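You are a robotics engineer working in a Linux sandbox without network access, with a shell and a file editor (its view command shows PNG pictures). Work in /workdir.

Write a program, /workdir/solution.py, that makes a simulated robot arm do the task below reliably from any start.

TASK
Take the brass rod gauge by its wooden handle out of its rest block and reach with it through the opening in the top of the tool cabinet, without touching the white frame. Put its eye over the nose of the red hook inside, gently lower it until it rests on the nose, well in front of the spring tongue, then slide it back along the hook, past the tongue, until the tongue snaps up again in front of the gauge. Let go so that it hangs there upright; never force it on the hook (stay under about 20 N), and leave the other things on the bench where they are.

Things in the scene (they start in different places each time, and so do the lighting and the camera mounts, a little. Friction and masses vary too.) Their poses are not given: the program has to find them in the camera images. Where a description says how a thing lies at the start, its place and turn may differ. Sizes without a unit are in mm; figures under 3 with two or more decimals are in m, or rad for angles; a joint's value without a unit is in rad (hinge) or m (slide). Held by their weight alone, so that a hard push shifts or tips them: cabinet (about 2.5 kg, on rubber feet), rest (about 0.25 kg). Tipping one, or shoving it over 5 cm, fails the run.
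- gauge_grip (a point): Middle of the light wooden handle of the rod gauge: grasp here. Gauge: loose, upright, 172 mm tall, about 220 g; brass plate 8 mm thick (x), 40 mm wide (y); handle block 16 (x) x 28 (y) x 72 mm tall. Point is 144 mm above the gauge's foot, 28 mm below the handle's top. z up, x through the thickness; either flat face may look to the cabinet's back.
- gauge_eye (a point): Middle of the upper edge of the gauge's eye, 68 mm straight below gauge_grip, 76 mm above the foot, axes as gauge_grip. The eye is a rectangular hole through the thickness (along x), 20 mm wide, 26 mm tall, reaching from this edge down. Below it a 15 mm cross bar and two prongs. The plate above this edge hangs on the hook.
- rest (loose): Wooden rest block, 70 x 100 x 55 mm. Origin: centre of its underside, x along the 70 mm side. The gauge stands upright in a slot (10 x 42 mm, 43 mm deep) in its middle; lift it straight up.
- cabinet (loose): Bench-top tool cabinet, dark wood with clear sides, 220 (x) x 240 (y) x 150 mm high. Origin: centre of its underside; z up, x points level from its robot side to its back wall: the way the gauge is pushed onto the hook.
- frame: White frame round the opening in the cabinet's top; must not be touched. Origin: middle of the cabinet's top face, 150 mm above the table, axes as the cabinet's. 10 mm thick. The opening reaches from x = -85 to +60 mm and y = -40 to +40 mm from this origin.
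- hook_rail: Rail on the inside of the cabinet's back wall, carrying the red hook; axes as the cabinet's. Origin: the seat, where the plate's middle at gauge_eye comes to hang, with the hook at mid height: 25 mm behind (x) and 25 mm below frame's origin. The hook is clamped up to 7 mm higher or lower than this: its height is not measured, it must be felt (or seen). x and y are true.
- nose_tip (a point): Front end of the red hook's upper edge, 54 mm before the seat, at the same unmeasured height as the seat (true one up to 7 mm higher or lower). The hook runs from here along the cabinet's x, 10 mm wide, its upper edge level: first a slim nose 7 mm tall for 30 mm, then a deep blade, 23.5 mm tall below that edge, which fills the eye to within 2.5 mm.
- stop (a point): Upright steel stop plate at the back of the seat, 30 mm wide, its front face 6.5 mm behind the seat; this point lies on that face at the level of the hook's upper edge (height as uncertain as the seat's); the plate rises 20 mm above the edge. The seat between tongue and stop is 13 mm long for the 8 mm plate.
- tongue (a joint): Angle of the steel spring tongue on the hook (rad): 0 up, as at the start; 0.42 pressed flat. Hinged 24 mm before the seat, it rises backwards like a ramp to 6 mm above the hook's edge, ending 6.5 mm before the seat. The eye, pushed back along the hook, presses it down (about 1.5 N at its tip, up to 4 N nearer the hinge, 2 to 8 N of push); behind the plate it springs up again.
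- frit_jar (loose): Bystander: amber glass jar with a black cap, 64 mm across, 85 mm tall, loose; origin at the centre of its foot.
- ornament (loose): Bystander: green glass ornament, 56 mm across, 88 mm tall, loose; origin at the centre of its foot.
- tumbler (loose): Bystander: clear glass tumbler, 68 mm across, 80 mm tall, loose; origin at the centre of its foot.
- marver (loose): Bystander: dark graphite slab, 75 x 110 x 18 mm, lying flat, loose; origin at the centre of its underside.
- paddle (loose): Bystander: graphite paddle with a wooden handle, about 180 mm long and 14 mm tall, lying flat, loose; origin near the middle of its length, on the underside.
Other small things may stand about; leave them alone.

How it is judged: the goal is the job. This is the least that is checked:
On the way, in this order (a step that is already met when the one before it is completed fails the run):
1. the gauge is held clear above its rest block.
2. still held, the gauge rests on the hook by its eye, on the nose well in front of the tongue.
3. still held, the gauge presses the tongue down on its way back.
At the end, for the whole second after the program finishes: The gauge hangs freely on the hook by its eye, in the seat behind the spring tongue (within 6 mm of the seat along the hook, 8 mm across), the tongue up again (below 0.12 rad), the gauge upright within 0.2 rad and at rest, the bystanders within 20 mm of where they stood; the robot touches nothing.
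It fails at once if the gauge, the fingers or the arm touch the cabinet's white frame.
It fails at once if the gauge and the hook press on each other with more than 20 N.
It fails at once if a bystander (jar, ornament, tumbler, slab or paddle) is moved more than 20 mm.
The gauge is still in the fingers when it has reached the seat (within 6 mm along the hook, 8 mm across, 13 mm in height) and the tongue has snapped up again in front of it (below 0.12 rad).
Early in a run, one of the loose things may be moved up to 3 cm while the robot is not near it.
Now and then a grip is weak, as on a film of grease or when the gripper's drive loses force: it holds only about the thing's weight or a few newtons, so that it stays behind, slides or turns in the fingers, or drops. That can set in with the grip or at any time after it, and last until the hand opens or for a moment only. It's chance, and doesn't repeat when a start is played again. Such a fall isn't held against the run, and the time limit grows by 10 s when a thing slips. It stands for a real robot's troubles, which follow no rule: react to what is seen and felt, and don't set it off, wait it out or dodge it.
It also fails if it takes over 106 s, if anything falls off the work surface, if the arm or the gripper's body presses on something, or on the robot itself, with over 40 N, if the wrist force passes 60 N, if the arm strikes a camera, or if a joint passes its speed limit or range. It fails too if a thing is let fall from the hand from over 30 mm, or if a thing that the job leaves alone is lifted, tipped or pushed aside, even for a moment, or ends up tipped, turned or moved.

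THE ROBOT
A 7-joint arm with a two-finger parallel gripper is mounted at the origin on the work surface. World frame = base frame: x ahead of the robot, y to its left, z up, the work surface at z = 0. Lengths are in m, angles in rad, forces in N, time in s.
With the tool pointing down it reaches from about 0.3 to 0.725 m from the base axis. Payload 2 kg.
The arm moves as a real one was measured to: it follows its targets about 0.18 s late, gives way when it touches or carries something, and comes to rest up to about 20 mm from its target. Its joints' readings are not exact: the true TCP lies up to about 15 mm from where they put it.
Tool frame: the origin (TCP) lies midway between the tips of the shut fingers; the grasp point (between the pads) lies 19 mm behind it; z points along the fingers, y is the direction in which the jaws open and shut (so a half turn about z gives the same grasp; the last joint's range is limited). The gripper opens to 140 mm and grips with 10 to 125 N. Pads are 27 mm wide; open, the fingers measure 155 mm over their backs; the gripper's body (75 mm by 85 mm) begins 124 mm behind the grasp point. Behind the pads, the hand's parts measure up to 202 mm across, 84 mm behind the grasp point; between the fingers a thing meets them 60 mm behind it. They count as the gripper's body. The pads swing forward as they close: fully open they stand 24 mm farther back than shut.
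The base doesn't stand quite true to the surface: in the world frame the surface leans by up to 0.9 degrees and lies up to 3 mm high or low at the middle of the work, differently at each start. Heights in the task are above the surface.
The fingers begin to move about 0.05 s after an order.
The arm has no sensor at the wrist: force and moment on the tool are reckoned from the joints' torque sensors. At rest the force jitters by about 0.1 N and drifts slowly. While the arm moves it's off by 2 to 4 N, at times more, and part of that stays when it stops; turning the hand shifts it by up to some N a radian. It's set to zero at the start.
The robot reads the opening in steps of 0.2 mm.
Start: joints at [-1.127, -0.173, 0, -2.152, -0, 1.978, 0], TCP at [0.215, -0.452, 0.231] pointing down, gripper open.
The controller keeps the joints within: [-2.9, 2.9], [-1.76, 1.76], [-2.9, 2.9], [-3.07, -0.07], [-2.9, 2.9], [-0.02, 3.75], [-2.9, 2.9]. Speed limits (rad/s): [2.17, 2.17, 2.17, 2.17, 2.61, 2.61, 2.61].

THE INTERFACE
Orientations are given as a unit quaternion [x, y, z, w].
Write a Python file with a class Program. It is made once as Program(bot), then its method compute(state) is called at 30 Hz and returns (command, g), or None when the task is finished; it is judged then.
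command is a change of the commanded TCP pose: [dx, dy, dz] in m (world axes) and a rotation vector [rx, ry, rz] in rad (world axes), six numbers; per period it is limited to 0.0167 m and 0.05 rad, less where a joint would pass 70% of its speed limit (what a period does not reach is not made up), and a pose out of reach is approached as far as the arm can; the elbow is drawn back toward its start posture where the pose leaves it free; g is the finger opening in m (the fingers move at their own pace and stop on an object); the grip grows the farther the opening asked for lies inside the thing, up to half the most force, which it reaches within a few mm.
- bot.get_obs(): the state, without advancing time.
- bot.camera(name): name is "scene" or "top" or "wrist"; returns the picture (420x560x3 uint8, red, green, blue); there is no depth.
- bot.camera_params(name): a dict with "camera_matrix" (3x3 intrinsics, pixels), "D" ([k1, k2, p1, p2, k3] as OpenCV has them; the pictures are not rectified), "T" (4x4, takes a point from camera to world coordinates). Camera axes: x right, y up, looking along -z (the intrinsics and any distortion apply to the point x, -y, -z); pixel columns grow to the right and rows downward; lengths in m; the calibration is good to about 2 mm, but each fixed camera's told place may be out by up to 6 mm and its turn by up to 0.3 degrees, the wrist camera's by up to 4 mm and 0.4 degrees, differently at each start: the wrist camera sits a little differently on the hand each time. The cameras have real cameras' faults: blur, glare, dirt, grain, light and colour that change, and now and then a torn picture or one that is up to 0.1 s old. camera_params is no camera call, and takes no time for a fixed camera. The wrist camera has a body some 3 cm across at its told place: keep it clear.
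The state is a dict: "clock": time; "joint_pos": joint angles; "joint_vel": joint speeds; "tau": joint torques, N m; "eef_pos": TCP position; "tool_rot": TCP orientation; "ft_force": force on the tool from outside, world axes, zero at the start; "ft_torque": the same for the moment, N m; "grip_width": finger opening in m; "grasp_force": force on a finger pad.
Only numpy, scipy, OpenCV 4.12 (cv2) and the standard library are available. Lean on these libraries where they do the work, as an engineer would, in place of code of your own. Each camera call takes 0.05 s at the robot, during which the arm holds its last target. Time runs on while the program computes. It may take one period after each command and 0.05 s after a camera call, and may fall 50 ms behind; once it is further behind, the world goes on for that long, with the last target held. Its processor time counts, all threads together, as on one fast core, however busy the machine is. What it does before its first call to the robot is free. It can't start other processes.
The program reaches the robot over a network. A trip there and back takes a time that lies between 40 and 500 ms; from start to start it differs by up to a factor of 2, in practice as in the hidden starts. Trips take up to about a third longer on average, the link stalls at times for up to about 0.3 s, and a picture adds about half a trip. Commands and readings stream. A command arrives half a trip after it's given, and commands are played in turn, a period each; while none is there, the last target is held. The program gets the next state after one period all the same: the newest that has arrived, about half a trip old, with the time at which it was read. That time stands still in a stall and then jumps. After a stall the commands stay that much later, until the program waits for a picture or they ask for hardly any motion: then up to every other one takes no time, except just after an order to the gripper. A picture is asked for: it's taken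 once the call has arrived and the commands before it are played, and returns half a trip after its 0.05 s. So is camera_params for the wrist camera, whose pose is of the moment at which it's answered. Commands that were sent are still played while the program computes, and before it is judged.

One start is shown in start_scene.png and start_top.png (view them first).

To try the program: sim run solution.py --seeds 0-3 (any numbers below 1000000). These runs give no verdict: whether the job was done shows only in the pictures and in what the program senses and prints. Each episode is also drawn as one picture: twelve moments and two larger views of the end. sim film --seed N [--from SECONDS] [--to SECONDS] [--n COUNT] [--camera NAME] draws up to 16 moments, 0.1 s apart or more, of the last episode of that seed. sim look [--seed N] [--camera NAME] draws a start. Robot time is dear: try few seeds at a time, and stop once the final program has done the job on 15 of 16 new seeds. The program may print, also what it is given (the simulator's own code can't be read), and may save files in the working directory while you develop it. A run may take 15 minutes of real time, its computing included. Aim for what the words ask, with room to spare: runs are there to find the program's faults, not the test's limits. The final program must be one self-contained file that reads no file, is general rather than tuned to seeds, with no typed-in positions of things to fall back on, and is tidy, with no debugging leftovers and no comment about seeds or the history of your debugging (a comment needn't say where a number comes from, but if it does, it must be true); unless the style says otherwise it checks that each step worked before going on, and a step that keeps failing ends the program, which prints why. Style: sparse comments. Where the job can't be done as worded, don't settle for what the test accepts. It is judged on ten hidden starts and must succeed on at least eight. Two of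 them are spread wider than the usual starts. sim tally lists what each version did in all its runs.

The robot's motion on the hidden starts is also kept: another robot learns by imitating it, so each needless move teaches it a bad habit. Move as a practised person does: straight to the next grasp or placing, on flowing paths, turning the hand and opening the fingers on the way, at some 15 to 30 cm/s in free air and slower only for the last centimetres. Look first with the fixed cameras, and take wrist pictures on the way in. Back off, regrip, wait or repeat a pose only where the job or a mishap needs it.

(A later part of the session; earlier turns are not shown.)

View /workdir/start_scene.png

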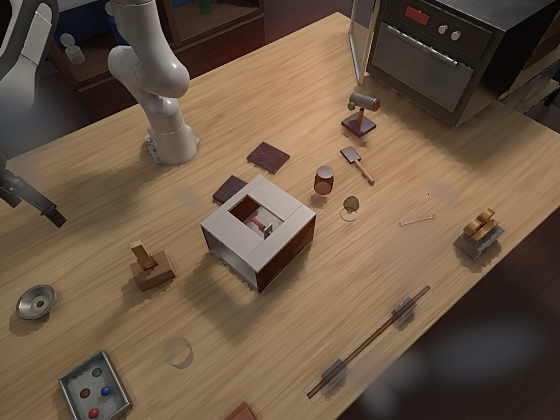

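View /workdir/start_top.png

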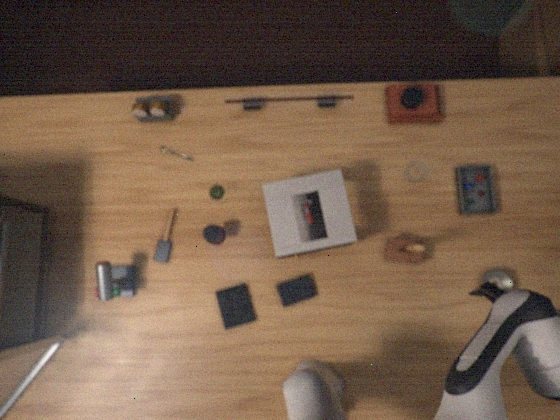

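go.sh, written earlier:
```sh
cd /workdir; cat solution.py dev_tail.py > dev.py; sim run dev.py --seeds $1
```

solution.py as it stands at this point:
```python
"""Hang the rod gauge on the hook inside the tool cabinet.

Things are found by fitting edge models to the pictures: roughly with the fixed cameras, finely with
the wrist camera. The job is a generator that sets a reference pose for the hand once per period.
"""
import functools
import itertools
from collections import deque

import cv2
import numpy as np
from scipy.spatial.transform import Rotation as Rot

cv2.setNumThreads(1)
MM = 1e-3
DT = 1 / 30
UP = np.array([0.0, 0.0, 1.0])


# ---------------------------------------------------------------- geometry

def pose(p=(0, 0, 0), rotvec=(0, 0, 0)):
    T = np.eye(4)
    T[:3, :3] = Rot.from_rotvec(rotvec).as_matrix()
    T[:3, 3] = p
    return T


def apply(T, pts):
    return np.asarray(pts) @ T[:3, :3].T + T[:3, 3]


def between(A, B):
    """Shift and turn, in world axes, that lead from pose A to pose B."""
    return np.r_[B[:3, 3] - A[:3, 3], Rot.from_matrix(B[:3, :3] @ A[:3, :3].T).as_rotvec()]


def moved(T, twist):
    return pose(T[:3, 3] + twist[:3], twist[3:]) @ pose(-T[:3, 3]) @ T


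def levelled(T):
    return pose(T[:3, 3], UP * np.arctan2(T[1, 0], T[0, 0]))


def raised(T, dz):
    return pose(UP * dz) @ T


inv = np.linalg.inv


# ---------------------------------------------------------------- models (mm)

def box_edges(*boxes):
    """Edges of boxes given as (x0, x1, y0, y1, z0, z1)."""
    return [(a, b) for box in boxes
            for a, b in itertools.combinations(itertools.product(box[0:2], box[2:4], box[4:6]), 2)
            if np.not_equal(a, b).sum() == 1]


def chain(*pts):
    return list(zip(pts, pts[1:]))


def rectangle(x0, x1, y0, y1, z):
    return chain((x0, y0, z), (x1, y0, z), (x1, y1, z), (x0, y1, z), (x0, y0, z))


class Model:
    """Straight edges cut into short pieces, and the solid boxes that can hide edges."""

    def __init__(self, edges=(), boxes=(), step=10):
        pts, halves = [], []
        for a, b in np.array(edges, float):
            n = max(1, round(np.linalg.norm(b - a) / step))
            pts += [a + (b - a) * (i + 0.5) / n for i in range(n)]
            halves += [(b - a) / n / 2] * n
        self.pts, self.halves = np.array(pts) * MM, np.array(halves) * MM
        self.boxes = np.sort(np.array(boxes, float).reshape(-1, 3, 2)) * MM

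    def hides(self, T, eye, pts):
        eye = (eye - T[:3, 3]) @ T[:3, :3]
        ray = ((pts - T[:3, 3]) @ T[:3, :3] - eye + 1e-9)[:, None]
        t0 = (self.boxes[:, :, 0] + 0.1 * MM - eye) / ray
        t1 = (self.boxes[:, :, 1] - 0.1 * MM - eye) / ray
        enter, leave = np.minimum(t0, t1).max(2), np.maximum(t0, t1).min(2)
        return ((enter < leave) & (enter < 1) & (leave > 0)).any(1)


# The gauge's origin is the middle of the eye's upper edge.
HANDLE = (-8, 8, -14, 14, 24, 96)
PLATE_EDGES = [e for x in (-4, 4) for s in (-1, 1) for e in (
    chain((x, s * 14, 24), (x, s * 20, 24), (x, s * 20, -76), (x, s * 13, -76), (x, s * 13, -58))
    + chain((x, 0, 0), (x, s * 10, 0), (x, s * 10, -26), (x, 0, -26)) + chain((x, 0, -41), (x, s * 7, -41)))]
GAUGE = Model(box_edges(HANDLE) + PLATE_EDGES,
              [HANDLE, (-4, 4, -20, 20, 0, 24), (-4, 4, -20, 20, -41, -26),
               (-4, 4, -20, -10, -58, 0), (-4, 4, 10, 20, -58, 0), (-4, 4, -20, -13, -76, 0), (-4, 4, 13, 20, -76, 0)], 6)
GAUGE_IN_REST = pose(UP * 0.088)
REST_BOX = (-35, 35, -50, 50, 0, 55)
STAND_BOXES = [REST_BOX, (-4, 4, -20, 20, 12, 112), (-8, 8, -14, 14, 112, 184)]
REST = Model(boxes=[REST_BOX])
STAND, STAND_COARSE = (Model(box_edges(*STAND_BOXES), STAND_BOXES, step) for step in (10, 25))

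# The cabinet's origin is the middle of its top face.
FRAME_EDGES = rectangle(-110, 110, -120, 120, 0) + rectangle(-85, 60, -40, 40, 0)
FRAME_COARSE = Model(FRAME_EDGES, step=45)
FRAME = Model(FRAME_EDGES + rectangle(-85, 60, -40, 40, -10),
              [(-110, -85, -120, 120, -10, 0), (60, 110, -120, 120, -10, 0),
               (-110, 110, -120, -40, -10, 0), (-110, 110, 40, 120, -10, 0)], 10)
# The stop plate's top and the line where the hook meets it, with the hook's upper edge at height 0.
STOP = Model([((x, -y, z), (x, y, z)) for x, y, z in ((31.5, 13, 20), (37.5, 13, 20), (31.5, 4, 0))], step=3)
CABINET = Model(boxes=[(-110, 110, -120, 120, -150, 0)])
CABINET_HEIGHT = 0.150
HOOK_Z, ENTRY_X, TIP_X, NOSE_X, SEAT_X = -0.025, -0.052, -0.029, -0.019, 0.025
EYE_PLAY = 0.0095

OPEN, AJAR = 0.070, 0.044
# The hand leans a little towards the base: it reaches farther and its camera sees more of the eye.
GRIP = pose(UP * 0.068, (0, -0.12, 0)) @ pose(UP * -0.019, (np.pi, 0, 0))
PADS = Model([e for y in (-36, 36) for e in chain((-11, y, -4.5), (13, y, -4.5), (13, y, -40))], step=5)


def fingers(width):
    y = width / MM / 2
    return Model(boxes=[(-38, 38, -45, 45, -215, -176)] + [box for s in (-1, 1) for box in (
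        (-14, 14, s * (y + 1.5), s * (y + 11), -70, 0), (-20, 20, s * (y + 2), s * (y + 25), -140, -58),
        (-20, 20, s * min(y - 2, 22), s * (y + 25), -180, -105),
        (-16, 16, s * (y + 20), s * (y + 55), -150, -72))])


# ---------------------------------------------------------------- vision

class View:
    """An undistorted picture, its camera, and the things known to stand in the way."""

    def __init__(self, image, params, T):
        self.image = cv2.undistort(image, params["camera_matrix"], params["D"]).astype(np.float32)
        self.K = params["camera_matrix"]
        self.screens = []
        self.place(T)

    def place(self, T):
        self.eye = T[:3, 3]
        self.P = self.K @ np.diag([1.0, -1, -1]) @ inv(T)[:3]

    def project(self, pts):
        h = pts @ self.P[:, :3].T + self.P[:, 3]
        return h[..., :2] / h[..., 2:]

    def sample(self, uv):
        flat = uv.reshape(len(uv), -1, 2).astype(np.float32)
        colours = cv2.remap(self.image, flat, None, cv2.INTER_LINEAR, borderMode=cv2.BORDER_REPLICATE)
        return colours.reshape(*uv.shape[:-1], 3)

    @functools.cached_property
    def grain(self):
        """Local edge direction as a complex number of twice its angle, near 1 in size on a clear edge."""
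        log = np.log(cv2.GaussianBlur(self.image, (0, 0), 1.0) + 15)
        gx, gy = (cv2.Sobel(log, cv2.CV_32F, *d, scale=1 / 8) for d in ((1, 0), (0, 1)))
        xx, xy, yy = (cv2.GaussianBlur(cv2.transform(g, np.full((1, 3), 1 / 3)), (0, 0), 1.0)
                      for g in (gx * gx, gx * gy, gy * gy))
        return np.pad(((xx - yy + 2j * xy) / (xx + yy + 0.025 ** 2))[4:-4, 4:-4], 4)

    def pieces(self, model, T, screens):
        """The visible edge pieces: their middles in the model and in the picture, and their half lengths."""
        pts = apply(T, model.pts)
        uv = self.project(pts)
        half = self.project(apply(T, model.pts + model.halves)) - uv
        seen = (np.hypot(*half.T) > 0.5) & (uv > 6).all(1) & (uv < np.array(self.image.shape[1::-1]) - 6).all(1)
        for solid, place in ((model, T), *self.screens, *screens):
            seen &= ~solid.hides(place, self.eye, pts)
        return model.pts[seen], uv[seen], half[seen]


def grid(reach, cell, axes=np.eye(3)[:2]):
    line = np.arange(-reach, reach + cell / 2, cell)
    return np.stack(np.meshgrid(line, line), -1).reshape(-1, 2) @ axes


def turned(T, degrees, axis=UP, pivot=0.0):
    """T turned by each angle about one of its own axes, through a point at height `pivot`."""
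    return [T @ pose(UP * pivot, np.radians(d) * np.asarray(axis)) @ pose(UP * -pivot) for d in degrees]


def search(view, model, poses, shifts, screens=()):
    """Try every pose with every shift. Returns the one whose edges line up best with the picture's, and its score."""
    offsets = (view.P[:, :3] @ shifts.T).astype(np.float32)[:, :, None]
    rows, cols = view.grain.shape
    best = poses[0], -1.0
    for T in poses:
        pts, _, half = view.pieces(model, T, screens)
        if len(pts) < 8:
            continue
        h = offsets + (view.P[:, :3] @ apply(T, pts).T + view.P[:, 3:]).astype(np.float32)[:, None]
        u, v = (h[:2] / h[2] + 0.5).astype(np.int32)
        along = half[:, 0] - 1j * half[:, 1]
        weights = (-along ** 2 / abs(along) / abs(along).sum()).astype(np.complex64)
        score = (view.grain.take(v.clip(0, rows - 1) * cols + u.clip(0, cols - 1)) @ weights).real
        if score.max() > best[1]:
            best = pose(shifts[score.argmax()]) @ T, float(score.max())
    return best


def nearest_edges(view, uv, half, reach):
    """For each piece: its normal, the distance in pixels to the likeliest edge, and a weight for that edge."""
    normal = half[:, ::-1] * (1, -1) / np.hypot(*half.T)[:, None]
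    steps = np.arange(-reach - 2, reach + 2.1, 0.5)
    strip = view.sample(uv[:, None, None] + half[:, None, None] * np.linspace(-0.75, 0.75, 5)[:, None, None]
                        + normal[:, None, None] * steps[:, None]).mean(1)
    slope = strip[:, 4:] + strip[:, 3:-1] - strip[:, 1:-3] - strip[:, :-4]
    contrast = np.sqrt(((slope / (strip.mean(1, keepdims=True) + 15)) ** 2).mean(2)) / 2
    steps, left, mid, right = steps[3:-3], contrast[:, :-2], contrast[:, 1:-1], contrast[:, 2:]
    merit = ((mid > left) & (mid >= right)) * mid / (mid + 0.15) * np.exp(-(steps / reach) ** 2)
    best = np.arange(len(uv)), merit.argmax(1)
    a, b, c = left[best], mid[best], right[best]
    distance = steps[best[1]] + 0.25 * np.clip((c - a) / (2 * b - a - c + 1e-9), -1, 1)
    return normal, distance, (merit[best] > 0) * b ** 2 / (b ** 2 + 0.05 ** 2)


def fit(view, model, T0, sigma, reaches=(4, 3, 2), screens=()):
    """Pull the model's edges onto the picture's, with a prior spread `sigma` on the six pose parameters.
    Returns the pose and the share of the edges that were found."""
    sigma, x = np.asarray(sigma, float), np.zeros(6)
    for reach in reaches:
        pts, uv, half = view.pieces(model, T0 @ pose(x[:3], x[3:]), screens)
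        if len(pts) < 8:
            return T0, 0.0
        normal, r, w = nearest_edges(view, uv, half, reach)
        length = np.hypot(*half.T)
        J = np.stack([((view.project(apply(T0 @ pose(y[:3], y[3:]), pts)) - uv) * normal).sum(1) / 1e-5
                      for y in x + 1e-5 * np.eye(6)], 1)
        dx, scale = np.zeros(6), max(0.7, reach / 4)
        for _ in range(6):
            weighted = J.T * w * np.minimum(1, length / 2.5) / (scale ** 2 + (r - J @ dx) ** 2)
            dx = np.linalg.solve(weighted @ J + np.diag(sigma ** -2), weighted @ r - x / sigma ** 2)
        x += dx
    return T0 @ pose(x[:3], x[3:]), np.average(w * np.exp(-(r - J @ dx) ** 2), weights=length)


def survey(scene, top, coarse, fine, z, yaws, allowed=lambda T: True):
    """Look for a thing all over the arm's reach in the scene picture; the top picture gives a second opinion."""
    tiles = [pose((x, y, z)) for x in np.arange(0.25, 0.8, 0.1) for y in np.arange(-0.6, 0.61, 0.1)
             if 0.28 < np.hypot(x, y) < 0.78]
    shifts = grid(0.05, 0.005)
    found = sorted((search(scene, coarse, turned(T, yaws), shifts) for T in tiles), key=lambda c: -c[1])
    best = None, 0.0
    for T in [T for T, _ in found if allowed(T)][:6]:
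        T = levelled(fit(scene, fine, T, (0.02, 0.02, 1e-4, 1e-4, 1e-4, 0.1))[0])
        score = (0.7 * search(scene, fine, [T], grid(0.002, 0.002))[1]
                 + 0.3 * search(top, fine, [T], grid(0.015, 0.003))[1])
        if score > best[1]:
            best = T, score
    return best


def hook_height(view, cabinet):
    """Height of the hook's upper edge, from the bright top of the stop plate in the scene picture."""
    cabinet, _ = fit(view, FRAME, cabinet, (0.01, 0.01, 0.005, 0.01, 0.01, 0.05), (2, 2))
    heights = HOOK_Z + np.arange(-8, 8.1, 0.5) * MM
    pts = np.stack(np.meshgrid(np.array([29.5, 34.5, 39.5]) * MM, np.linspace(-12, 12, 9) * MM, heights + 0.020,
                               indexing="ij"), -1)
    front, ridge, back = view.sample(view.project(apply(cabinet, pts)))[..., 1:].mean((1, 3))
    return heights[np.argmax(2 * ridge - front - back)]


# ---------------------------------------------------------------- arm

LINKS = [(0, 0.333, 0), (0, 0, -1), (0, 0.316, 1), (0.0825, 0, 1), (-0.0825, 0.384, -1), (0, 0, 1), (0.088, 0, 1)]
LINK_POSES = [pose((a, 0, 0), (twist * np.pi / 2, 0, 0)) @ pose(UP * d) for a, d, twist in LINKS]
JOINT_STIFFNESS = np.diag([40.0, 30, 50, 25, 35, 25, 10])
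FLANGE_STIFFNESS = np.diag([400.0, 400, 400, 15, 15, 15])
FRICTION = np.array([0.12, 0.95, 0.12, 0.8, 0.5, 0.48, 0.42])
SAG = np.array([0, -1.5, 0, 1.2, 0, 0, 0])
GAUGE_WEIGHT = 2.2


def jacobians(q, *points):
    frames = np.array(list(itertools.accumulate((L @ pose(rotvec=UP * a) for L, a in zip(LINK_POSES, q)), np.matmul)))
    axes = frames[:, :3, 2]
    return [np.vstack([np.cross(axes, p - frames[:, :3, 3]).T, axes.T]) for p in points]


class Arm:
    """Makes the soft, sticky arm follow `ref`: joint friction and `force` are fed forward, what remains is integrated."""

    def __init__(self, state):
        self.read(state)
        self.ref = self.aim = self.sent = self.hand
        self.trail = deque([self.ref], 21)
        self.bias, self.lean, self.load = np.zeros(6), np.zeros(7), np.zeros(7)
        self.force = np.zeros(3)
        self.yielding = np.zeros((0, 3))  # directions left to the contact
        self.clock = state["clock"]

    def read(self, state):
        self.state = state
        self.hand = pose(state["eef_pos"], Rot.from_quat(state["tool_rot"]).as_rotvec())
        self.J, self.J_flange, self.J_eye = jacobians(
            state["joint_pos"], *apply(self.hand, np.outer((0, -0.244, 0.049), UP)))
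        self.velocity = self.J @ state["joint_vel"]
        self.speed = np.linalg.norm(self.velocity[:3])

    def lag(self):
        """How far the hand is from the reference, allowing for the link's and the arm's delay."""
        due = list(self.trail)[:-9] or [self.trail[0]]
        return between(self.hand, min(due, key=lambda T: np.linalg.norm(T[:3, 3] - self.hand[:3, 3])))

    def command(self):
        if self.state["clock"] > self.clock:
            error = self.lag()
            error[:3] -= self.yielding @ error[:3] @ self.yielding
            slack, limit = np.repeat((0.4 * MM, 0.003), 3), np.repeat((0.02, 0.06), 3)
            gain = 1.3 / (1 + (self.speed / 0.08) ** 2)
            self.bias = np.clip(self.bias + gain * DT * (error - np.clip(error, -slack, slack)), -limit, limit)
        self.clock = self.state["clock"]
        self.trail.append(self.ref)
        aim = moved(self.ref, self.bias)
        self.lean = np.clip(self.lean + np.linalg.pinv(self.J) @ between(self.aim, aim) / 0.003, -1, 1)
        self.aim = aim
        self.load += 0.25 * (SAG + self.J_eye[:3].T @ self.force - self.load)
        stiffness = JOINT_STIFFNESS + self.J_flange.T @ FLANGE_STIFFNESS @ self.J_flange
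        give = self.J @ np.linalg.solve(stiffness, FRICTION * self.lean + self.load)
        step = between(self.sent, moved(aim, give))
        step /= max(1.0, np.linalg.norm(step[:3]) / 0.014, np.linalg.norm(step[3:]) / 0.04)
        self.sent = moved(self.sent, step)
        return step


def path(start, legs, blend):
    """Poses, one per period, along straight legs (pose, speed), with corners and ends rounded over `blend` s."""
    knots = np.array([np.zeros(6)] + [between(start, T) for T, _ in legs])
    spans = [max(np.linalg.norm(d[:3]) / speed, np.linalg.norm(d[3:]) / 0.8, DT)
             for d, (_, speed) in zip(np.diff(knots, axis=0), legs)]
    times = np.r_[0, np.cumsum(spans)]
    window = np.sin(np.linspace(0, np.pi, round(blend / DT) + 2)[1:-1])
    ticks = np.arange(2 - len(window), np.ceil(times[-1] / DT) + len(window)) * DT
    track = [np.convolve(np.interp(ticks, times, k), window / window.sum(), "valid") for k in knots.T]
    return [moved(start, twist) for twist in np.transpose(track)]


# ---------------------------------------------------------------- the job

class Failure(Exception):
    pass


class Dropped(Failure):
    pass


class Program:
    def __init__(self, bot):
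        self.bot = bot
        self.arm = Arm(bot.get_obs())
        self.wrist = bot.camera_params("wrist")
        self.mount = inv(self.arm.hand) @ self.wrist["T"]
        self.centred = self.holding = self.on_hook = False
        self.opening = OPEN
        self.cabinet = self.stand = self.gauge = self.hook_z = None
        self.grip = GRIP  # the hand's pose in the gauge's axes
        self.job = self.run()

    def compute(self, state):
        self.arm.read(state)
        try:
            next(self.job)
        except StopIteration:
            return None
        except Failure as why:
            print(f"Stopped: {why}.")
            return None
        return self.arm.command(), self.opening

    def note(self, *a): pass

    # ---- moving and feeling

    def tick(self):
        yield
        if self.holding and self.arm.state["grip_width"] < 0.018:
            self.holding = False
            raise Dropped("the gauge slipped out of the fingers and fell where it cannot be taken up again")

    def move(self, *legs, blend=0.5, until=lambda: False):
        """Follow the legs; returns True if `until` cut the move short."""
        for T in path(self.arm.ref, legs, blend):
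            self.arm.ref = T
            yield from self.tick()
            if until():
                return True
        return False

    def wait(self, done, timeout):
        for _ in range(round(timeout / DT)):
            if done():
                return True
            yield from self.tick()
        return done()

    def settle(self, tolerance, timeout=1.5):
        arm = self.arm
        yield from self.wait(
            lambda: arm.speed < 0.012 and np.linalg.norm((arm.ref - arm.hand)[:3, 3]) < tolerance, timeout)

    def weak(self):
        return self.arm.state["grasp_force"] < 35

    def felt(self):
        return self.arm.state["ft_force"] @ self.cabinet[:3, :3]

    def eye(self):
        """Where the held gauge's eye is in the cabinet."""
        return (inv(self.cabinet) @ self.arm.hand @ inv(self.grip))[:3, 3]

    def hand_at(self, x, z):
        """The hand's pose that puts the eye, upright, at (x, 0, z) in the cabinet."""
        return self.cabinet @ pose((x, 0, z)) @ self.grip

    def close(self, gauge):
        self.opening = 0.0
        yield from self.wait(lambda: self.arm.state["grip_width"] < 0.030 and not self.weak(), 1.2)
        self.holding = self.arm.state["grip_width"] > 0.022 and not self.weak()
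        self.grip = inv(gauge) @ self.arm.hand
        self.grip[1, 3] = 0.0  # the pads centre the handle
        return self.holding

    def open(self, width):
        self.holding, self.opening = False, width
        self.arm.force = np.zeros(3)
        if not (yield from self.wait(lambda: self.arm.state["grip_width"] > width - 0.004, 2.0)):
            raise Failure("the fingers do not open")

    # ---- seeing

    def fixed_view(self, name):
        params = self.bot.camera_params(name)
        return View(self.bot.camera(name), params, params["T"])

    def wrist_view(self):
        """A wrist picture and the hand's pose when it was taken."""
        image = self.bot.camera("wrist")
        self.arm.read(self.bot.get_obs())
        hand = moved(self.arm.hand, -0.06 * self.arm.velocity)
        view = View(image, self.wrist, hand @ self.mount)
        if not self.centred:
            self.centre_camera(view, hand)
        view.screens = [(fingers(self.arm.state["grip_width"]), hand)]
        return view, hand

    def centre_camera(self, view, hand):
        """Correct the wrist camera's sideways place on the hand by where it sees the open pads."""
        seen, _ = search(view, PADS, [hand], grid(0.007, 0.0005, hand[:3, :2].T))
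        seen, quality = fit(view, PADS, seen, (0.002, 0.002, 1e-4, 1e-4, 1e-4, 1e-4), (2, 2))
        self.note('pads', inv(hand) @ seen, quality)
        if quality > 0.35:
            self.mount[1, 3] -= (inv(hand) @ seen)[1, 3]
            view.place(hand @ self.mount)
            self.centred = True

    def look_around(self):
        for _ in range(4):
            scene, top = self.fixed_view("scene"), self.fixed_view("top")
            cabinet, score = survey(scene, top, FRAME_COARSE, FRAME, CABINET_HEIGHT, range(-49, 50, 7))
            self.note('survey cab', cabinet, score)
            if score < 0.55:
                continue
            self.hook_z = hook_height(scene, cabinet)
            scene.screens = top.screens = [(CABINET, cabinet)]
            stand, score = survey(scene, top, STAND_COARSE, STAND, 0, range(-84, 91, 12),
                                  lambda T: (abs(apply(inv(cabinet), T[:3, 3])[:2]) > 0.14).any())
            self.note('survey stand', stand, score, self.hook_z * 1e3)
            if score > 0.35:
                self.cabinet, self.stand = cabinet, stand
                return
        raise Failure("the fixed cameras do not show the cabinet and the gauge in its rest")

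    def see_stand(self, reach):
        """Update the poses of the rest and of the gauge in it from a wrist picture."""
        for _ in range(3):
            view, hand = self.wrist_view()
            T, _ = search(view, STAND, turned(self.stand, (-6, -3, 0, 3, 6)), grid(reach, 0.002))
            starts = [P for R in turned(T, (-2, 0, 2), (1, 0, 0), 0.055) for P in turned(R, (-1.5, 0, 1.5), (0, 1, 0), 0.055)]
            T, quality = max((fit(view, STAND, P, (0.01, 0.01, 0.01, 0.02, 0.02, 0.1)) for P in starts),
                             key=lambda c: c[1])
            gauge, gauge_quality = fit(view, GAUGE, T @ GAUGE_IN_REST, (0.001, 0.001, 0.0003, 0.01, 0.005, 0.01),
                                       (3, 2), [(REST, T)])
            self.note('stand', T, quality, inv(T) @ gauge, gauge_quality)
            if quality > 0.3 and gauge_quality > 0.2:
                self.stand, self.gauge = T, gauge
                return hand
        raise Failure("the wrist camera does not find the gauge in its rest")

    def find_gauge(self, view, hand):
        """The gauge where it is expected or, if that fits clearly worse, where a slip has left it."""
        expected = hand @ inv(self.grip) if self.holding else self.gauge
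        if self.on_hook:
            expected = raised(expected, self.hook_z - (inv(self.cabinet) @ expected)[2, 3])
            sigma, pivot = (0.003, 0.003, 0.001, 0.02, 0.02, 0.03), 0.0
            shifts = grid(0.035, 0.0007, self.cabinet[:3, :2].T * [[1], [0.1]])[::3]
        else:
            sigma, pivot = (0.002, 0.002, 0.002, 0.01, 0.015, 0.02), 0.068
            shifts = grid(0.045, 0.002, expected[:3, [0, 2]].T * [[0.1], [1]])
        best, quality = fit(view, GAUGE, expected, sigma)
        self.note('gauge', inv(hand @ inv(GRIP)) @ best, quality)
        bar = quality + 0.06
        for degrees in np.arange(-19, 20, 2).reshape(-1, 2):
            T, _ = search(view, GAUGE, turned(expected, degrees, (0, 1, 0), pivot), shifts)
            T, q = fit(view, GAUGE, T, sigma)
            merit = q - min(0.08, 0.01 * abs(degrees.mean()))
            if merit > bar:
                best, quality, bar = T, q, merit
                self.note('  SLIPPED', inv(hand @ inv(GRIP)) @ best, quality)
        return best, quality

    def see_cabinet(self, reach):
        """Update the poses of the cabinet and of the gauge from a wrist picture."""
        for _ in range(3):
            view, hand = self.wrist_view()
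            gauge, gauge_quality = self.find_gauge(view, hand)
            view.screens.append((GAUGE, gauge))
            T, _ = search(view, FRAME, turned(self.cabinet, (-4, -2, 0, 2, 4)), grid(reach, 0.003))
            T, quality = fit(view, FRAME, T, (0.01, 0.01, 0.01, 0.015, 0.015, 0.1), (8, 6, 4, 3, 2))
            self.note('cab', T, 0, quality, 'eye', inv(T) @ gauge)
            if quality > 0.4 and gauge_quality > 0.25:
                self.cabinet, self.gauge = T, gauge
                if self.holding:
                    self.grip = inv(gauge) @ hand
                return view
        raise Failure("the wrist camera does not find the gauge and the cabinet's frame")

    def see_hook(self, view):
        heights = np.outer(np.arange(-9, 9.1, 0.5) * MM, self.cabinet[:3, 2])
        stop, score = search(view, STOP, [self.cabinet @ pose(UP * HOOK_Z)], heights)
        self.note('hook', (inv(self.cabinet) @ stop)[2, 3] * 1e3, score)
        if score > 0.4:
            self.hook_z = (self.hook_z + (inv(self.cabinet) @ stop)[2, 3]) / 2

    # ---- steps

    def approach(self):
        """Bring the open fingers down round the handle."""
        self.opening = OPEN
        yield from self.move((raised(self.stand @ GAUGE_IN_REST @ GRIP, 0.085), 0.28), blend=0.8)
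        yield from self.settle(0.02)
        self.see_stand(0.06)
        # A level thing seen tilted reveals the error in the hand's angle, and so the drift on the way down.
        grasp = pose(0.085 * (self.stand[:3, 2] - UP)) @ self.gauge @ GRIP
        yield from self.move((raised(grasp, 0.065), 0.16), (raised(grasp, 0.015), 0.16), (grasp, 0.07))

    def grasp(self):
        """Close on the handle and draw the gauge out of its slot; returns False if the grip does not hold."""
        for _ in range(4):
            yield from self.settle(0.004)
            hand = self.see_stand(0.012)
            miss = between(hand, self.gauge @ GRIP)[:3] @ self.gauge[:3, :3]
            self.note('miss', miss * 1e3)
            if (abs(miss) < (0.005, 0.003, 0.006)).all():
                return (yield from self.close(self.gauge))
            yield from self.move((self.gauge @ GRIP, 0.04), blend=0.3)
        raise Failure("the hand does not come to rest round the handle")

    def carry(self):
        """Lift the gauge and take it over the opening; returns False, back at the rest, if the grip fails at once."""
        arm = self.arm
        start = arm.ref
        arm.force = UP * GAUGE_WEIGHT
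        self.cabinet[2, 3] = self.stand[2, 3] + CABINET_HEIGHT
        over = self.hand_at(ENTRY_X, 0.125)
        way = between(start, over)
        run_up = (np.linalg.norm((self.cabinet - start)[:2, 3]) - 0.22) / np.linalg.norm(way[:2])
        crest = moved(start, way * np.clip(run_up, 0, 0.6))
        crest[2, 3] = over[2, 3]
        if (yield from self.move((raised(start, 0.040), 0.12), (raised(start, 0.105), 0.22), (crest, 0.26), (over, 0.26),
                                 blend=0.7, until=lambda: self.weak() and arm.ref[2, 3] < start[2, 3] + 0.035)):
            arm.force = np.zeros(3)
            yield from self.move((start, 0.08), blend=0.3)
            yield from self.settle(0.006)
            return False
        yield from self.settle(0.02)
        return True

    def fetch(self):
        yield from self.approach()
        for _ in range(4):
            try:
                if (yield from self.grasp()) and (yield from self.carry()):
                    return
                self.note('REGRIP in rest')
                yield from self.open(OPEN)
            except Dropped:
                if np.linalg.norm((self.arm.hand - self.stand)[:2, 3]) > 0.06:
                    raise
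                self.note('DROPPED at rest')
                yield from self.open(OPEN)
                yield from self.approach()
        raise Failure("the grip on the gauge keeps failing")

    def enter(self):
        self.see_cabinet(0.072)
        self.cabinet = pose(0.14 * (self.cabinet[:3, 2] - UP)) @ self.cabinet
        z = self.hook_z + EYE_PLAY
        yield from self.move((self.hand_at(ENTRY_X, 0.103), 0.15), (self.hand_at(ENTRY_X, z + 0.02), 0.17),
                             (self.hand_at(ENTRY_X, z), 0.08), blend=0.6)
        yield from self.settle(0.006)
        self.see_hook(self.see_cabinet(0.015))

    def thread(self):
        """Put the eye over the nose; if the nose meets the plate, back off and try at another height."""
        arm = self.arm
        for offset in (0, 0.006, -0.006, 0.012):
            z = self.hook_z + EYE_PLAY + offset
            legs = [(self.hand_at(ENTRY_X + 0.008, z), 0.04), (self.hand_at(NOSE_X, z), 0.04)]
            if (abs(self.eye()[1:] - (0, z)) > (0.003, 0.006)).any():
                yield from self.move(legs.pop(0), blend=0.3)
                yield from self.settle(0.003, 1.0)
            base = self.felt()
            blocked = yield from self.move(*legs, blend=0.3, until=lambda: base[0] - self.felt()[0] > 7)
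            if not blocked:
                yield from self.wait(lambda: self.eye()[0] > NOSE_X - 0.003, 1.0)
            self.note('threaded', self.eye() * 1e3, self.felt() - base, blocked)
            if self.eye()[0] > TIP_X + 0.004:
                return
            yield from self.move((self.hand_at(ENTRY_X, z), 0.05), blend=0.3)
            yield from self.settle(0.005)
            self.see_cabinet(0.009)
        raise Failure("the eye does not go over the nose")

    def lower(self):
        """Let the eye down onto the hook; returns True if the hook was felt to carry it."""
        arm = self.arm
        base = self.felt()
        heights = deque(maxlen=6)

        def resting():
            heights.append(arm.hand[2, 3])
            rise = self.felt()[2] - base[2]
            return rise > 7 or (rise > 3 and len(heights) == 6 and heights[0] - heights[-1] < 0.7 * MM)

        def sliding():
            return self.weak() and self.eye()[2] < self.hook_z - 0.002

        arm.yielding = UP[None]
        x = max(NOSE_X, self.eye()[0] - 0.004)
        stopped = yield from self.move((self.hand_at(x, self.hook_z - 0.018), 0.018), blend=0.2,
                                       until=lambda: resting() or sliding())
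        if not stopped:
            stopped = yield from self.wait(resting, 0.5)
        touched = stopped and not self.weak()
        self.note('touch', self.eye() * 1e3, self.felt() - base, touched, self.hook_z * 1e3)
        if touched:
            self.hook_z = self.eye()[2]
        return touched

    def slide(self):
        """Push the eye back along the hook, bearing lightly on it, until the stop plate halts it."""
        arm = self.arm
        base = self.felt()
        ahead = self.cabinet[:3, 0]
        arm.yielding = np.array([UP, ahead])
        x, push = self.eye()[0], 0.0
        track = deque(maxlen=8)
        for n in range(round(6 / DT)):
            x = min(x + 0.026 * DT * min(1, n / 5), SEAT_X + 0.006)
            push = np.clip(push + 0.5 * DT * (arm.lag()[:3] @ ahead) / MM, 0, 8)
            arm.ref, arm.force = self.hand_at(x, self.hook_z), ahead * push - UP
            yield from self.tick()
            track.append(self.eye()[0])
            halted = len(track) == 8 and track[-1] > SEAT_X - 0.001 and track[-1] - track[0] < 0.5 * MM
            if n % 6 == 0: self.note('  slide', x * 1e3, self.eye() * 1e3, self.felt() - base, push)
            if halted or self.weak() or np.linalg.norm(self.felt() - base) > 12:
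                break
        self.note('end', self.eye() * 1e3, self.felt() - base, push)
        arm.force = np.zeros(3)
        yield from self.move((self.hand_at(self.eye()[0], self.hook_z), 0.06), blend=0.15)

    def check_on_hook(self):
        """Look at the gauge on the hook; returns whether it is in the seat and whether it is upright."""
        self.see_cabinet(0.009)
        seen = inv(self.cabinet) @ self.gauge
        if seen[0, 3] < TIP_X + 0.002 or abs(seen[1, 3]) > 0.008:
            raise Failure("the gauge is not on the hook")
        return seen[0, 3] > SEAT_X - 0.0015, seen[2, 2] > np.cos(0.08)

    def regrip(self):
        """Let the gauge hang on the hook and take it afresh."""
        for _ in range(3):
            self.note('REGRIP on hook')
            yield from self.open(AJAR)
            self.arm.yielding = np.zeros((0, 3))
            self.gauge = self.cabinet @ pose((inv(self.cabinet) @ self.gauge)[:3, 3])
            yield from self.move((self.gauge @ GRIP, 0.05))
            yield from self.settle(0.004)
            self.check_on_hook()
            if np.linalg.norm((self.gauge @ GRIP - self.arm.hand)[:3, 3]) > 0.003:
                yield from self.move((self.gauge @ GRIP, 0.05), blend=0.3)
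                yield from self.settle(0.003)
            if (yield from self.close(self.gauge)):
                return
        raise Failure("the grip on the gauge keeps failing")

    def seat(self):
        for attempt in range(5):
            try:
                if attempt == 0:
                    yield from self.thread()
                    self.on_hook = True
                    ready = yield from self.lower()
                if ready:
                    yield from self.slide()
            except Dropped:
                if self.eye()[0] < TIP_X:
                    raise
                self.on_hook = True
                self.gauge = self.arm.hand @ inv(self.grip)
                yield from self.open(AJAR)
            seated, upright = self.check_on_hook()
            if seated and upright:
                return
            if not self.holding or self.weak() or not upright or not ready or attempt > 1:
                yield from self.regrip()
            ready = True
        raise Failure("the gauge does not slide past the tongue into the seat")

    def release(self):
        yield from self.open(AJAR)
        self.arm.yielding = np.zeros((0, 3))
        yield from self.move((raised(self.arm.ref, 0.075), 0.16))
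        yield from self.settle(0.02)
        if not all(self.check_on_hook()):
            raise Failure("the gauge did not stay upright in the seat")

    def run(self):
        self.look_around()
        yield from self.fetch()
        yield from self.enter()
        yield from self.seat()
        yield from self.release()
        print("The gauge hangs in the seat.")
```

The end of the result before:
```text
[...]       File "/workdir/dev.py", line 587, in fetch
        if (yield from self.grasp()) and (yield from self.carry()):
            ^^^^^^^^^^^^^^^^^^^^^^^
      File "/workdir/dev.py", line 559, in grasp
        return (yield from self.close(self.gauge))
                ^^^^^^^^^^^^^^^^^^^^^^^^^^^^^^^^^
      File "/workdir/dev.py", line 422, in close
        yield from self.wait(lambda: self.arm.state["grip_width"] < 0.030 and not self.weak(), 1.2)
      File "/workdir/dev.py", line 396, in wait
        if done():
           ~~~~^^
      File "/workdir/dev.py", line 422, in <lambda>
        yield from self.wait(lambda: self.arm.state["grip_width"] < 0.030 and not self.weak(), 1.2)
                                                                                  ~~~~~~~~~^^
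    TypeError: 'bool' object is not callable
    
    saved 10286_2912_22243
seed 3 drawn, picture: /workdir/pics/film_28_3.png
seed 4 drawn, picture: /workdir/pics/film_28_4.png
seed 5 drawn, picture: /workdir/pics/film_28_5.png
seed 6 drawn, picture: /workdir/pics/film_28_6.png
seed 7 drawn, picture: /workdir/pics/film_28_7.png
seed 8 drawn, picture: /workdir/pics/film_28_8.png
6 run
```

```bash
cd /workdir; sed -i 's/s\.weak/s.wk/g' dev_tail.py; sed -i 's/        if not self.centred:$/        if not self.centred and abs(self.arm.state["grip_width"] - OPEN) < 0.002:/; s/if quality > 0.35:/if quality > 0.25:/' solution.py; bash go.sh 4-9 | grep -v "  slide"
```

```text
seed 4: ran (21.7 s, 0.9 s of it while the program computed)
  peaks (forces smoothed over 0.04 s; joint_speed as a share of its limit): {'wrist_N': 3.47, 'joint_speed': 0.34}
  printed:
    0.1 survey cab [570.5 121.3 150.    0.    0.  -12. ] 0.88
    0.1 survey stand [ 436.7 -199.1    0.     0.     0.    14.9] 0.55 -24.50
    4.7 pads [ 1.3 -0.7  0.  -0.   0.   0. ] 0.37
    4.7 stand [ 452.2 -210.9    7.    -1.5    0.    14.5] 0.56 [-0.6  0.1 88.   0.   0.3  0. ] 0.68
    6.4 stand [ 452.8 -208.8    7.1   -1.3   -0.1   14.5] 0.52 [-0.3 -0.1 87.9 -0.1  0.2 -0.1] 0.57
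    6.4 miss [-1.  -1.3 -0. ]
    10.1 gauge [-0.4 -0.5  0.7 -0.7 -0.2 -1.2] 0.51
    10.1 cab [604.8 100.9 160.   -0.6  -1.6 -12.7] 0 0.74 eye [-86.9   9.  125.8   0.2   1.2  -0. ]
    12.2 gauge [ 0.  -0.5 -0.3 -0.6  0.  -1.2] 0.55
    12.2 cab [603.1 106.9 158.9  -0.3  -1.7 -12.4] 0 0.63 eye [-52.5  -4.2 -15.   -0.4   0.5  -0.4]
    12.2 hook -23.00 0.30
    14.2 threaded [-21.5  -0.6 -15.1] [ 0.8  0.1 -0.7] False
    15.3 touch [-17.8   0.3 -24.1] [ 0.4 -1.2  3.3] True -24.50
    17.9 end [ 28.1  -0.9 -25.5] [-0.7  1.9  0.2] 0.01
    18.3 gauge [-0.5 -0.3  0.3 -0.6 -0.1 -0.8] 0.58
    18.3 cab [604.6 106.8 156.3  -0.7  -0.9 -12.5] 0 0.63 eye [ 26.4  -0.9 -22.    0.2  -0.8   0.4]
    20.2 gauge [ -2.2  -2.1 -79.5  -0.8   0.8  -0.7] 0.66
    20.2 cab [604.7 105.2 156.5  -0.7  -1.3 -12.7] 0 0.64 eye [ 27.6  -0.9 -23.9   0.   -0.    0.6]
    The gauge hangs in the seat.
    saved 10152_2732_22274
seed 5: ran (22.95 s, 0.92 s of it while the program computed)
  peaks (forces smoothed over 0.04 s; joint_speed as a share of its limit): {'wrist_N': 2.94, 'joint_speed': 0.2}
  printed:
    0.1 survey cab [577.1 -16.3 150.    0.    0.   -5.8] 0.89
    0.1 survey stand [ 501.  -336.9   -0.     0.     0.   -17.6] 0.49 -32.00
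    4.1 pads [-1.2 -1.2  0.  -0.  -0.  -0. ] 0.42
    4.1 stand [ 500.5 -344.4    0.2   -0.5   -0.6  -19.1] 0.60 [-0.   0.1 88.   0.1  0.  -0.1] 0.64
    6.0 stand [ 501.8 -342.6   -0.4   -0.3   -0.8  -19.2] 0.58 [ 0.2  0.2 88.   0.2 -0.1 -0.1] 0.64
    6.0 miss [ 0.1  0.7 -0.2]
    9.9 gauge [-0.7 -0.   1.7  0.3 -0.6  0.1] 0.60
    9.9 cab [556.   -8.7 155.   -0.9  -0.2  -7.3] 0 0.81 eye [-31.9  -8.5 123.3   1.4  -0.6   1.9]
    12.3 gauge [-0.9  0.1  2.3  0.4 -0.5  0.3] 0.56
    12.3 cab [555.   -5.7 155.6  -0.1  -1.3  -7. ] 0 0.71 eye [-52.5  -1.  -21.9  -0.8   1.3   0. ]
    12.3 hook -31.50 0.66
    13.8 threaded [-21.4  -0.5 -22.4] [ 0.7  0.9 -0.9] False
    14.8 touch [-17.9  -0.1 -29. ] [-2.1 -0.9  5.6] True -31.75
    18.6 end [ 32.2   0.  -30. ] [ 0.4  0.4 -4.7] 2.09
    19.2 gauge [-4.3  1.3  4.4  1.4  1.   0. ] 0.44
    19.2 cab [556.6  -4.8 153.7   0.1  -0.8  -7. ] 0 0.68 eye [ 27.8   0.1 -26.2   1.    0.6  -0.3]
    21.4 gauge [ -5.5   1.5 -77.    1.3   0.8   0.7] 0.38
    21.4   SLIPPED [ -4.    1.4 -76.2   1.3   4.4  -0.2] 0.52
    21.4   SLIPPED [-11.6   0.4 -76.    0.5   9.4  -0.6] 0.68
    21.4 cab [556.4  -6.  154.3  -0.5  -1.   -7. ] 0 0.68 eye [ 21.1  -0.9 -29.2   0.4   9.6  -0.9]
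    Stopped: the gauge did not stay upright in the seat.
    saved 9968_3167_22280
seed 6: ran (40.07 s, 1.17 s of it while the program computed)
  peaks (forces smoothed over 0.04 s; joint_speed as a share of its limit): {'wrist_N': 2.96, 'joint_speed': 0.51}
  printed:
    0.1 survey cab [523.2 -77.4 150.    0.    0.   -3.3] 0.83
    0.1 survey stand [382.8 379.3   0.    0.    0.    6.9] 0.55 -18.50
    5.8 pads [ 2.9 -1.8  0.  -0.  -0.  -0. ] 0.76
    5.8 stand [398.2 377.4  11.    0.3  -0.7   6.3] 0.45 [ 0.1 -0.1 88.  -0.1 -0.  -0. ] 0.58
    7.6 stand [396.5 378.6  12.1   0.3  -0.7   6.1] 0.42 [-0.1 -0.1 88.  -0.1  0.  -0.1] 0.55
    7.6 miss [-0.3  1.5  1.7]
    8.3 WEAK True 19.643506407737732 0.027507
    8.7 WEAK False 61.5391731262207 0.026469
    8.8 REGRIP in rest
    9.6 stand [396.5 378.8  12.2   0.8  -0.5   6.3] 0.44 [-0.2 -0.4 88.  -0.4  0.1 -0.2] 0.53
    9.6 miss [-0.1  1.4 -0.1]
    15.1 gauge [ 0.5  0.4 -2.5  0.4  0.7  0. ] 0.39
    15.1   SLIPPED [ 24.3  -0.2 -41.7  -0.1 -19.9   0.1] 0.54
    15.1 cab [553.6 -91.  164.5  -1.1  -1.3  -4.5] 0 0.63 eye [-55.1  12.7  82.1   1.5 -18.7   0.7]
    17.7 gauge [ 25.   -0.  -42.2  -0.2 -20.1   0.3] 0.30
    17.7   SLIPPED [ 23.6  -0.6 -59.5   0.  -19.   -0. ] 0.38
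    17.7 cab [554.2 -90.  161.1  -1.2  -0.9  -4.2] 0 0.61 eye [-57.1   0.9 -24.1  -0.1   0.4  -0.5]
    17.7 hook -17.00 0.55
    20.1 threaded [-21.1  -0.3  -8.9] [-0.1  1.6 -0. ] False
    22.3 touch [-19.    0.5 -35. ] [ 0.2 -1.   1.7] False -17.75
    22.8 gauge [ 19.4  -0.3 -42.3  -0.  -19.3  -0.4] 0.44
    22.8   SLIPPED [  9.    0.6 -45.6  -0.  -20.2   0.1] 0.53
    22.8   SLIPPED [ 23.8   0.  -40.6   0.  -19.9  -0.1] 0.61
    22.8 cab [553.7 -89.1 160.7  -1.3  -0.8  -4.2] 0 0.60 eye [-12.2   0.5 -17.5   0.3  -0.9  -0.2]
    22.8 REGRIP on hook
    26.4 gauge [ 1.1 -0.2 -0.5 -0.   0.1  1.1] 0.23
    26.4   SLIPPED [ 32.3  -2.6  -0.1  -0.3 -11.7  -0.1] 0.38
    26.4   SLIPPED [ 3.4 -3.4 -0.6 -0.5  3.2 -2.3] 0.33
    26.4 cab [554.2 -86.6 161.8  -0.8  -0.9  -4.1] 0 0.60 eye [-10.9  -5.2 -18.8  -1.    3.4  -2.3]
    29.1 REGRIP on hook
    30.8 gauge [ 1.8  2.3  0.1  1.  -0.6  1.1] 0.21
    30.8   SLIPPED [ 24.6   4.8   0.6   0.6 -19.5  -0.1] 0.39
    30.8   SLIPPED [ 36.6   0.8   0.5   1.2 -15.4   0.4] 0.41
    30.8   SLIPPED [26.   5.   0.7  1.8 -9.8  0.4] 0.42
    30.8 cab [553.5 -86.4 161.8  -1.   -1.   -4.2] 0 0.60 eye [ 15.   -2.6 -17.6   1.5  -9.3   0.2]
    33.0 REGRIP on hook
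    35.0 gauge [-4.5 -1.7  1.  -0.5  2.8 -0.3] 0.28
    35.0   SLIPPED [ 18.6  -4.7   0.6  -0.6 -17.4   0.4] 0.50
    35.0 cab [553.2 -86.2 161.2  -0.8  -0.7  -4.2] 0 0.64 eye [ 38.5  -5.7 -16.6  -0.2 -19.3   0.3]
    Stopped: the grip on the gauge keeps failing.
    saved 10026_3000_22289
seed 7: ran (24.02 s, 0.99 s of it while the program computed)
  peaks (forces smoothed over 0.04 s; joint_speed as a share of its limit): {'wrist_N': 3.29, 'joint_speed': 0.31}
  printed:
    0.1 survey cab [630.2 125.3 150.    0.    0.   -7.8] 0.90
    0.1 survey stand [369.  249.9   0.    0.    0.   11.8] 0.44 -29.50
    5.1 pads [ 3.6 -0.   0.  -0.  -0.  -0. ] 0.49
    5.1 stand [387.8 242.2   7.8  -0.1  -1.2   9.4] 0.53 [ 0.2  0.  88.  -0.  -0.   0.5] 0.67
    6.8 stand [386.3 246.8  10.6   0.4  -1.7  11.1] 0.59 [-0.   0.  88.  -0.   0.1  0.2] 0.64
    6.8 miss [0.  3.7 1.8]
    7.9 stand [386.7 246.1   9.9   0.2  -1.7  11.7] 0.56 [-0.   0.  88.   0.   0.1  0.2] 0.62
    7.9 miss [ 0.8 -2.6 -1.6]
    11.7 gauge [ 0.9 -0.8 -2.3 -0.7 -0.1  0.5] 0.53
    11.7 cab [629.4 107.4 164.8   0.7  -1.8  -8.7] 0 0.80 eye [-47.8  19.6 119.9  -1.    1.8   0.7]
    14.0 gauge [ 1.  -0.7 -3.1 -0.7 -0.2  0.9] 0.56
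    14.0 cab [627.6 110.5 163.5   0.6  -1.7  -8.4] 0 0.69 eye [-54.8  -4.4 -19.6  -0.1   0.1  -0.2]
    14.0 hook -28.00 0.75
    16.2 threaded [-21.3  -1.9 -19. ] [-0.7  1.4 -0.8] False
    17.4 touch [-17.6  -1.3 -29.3] [-0.2 -1.6  4.3] True -28.75
    20.1 end [ 27.8  -0.5 -30.1] [-0.7  0.8 -0.6] 0.08
    20.5 gauge [ 0.7 -0.6 -2.1 -0.6 -0.   0.4] 0.55
    20.5 cab [627.9 110.8 161.6   0.6  -1.6  -8.3] 0 0.75 eye [ 27.1  -0.7 -27.1  -0.1   0.1  -0.7]
    22.5 gauge [ -0.2  -4.9 -82.5  -0.8   0.4   0.3] 0.58
    22.5 cab [628.3 109.2 162.    0.6  -1.7  -8.5] 0 0.72 eye [ 27.9  -0.7 -29.5  -0.1   0.2  -0.6]
    The gauge hangs in the seat.
    saved 9775_3207_22275
seed 8: ran (22.68 s, 0.96 s of it while the program computed)
  peaks (forces smoothed over 0.04 s; joint_speed as a share of its limit): {'wrist_N': 3.18, 'joint_speed': 0.28}
  printed:
    0.1 survey cab [626.2 103.3 150.    0.    0.    8.1] 0.87
    0.1 survey stand [ 575.3 -412.3   -0.     0.     0.   -16.1] 0.51 -21.00
    4.2 pads [ 2.8  0.8  0.  -0.  -0.   0. ] 0.51
    4.2 stand [ 572.7 -421.3    9.5   -0.9   -0.3  -16.2] 0.56 [-0.4  0.  88.  -0.   0.1  0.1] 0.53
    5.9 stand [ 574.7 -420.9   10.4   -1.    -0.8  -16.6] 0.53 [-0.3  0.  88.   0.   0.2  0.1] 0.46
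    5.9 miss [0.6 1.4 2.7]
    10.3 gauge [ 1.7  0.5  1.8  1.  -0.6 -0.3] 0.50
    10.3 cab [644.7 104.5 159.4   0.3  -1.3   7.2] 0 0.82 eye [-68.5   6.  129.2   1.2   0.8   1.1]
    12.9 gauge [ 2.7  0.4  1.   0.9 -0.9  0.4] 0.50
    12.9 cab [641.7 107.5 159.8   0.2  -1.4   7.6] 0 0.65 eye [-51.2  -3.5 -11.9   0.2  -0.    0.5]
    12.9 hook -22.00 0.56
    14.9 threaded [-21.8   0.6 -11.9] [-0.5 -1.4 -0.8] False
    15.9 touch [-18.6   0.2 -20.5] [ 1.3 -0.1  7.4] True -21.50
    18.6 end [ 28.8  -0.3 -21.4] [-0.5 -0.5 -3.9] 0.33
    19.2 gauge [ 1.9  0.5  1.4  1.  -0.7  0. ] 0.55
    19.2 cab [642.4 108.9 158.3  -0.1  -1.1   7.4] 0 0.66 eye [ 27.3  -1.3 -19.3   0.3  -0.1  -0.3]
    21.2 gauge [  1.9   1.7 -77.    0.9  -0.3  -0.6] 0.65
    21.2 cab [642.8 107.4 158.5   0.1  -1.2   7.2] 0 0.72 eye [ 27.7  -1.2 -20.3  -0.2   0.   -0.9]
    The gauge hangs in the seat.
    saved 10286_2912_22292
seed 9: ran (23.82 s, 0.98 s of it while the program computed)
  peaks (forces smoothed over 0.04 s; joint_speed as a share of its limit): {'wrist_N': 4.6, 'joint_speed': 0.37}
  printed:
    0.1 survey cab [540.9  87.2 150.    0.    0.    7.9] 0.86
    0.1 survey stand [422.6 348.5  -0.    0.    0.  -19.8] 0.48 -22.50
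    6.0 pads [ 1.  -1.7  0.  -0.  -0.  -0. ] 0.60
    6.0 stand [437.1 346.    8.2  -0.   -0.7 -19.8] 0.55 [-0.1  0.  88.   0.1  0.1 -0.1] 0.64
    7.8 stand [436.6 347.3   8.    0.2  -0.8 -19.8] 0.49 [-0.2 -0.1 87.9 -0.1  0.1 -0.1] 0.51
    7.8 miss [0.5 1.  0.8]
    11.6 gauge [ 0.1  0.7  1.1  0.7 -0.6  0.4] 0.49
    11.6 cab [570.5  85.8 159.1  -1.3  -0.5   6.9] 0 0.81 eye [-80.6   1.6 126.1   1.7   0.1   1.2]
    14.1 gauge [ 0.4  0.8  0.7  0.7 -0.6  0.4] 0.49
    14.1 cab [570.   88.5 158.6  -1.1  -0.3   7.2] 0 0.73 eye [-53.3   1.2 -13.   -0.   -0.   -0.1]
    14.1 hook -23.00 0.67
    15.6 threaded [-21.8  -1.3 -13.1] [ 0.1 -1.1  0.5] False
    16.8 touch [-17.5  -0.3 -20.6] [-1.8  0.3  3.4] True -22.75
    19.4 end [ 27.3  -0.6 -20.9] [0.1 0.7 0.9] 0.34
    20.0 gauge [ 0.3  0.7  0.6  0.7 -0.6  0.1] 0.57
    20.0 cab [570.   89.5 157.6  -1.   -0.3   7.3] 0 0.66 eye [ 26.8  -1.8 -20.   -0.3  -0.   -0.4]
    22.3 gauge [  0.6   1.1 -76.7   0.8  -1.   -0.6] 0.66
    22.3 cab [570.5  88.3 157.8  -1.6  -0.2   7.2] 0 0.75 eye [ 26.9  -2.  -20.6   0.5  -0.8  -1.1]
    The gauge hangs in the seat.
    saved 10077_2793_22295
seed 4 drawn, picture: /workdir/pics/film_34_4.png
seed 5 drawn, picture: /workdir/pics/film_34_5.png
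seed 6 drawn, picture: /workdir/pics/film_34_6.png
seed 7 drawn, picture: /workdir/pics/film_34_7.png
seed 8 drawn, picture: /workdir/pics/film_34_8.png
seed 9 drawn, picture: /workdir/pics/film_34_9.png
6 run
```

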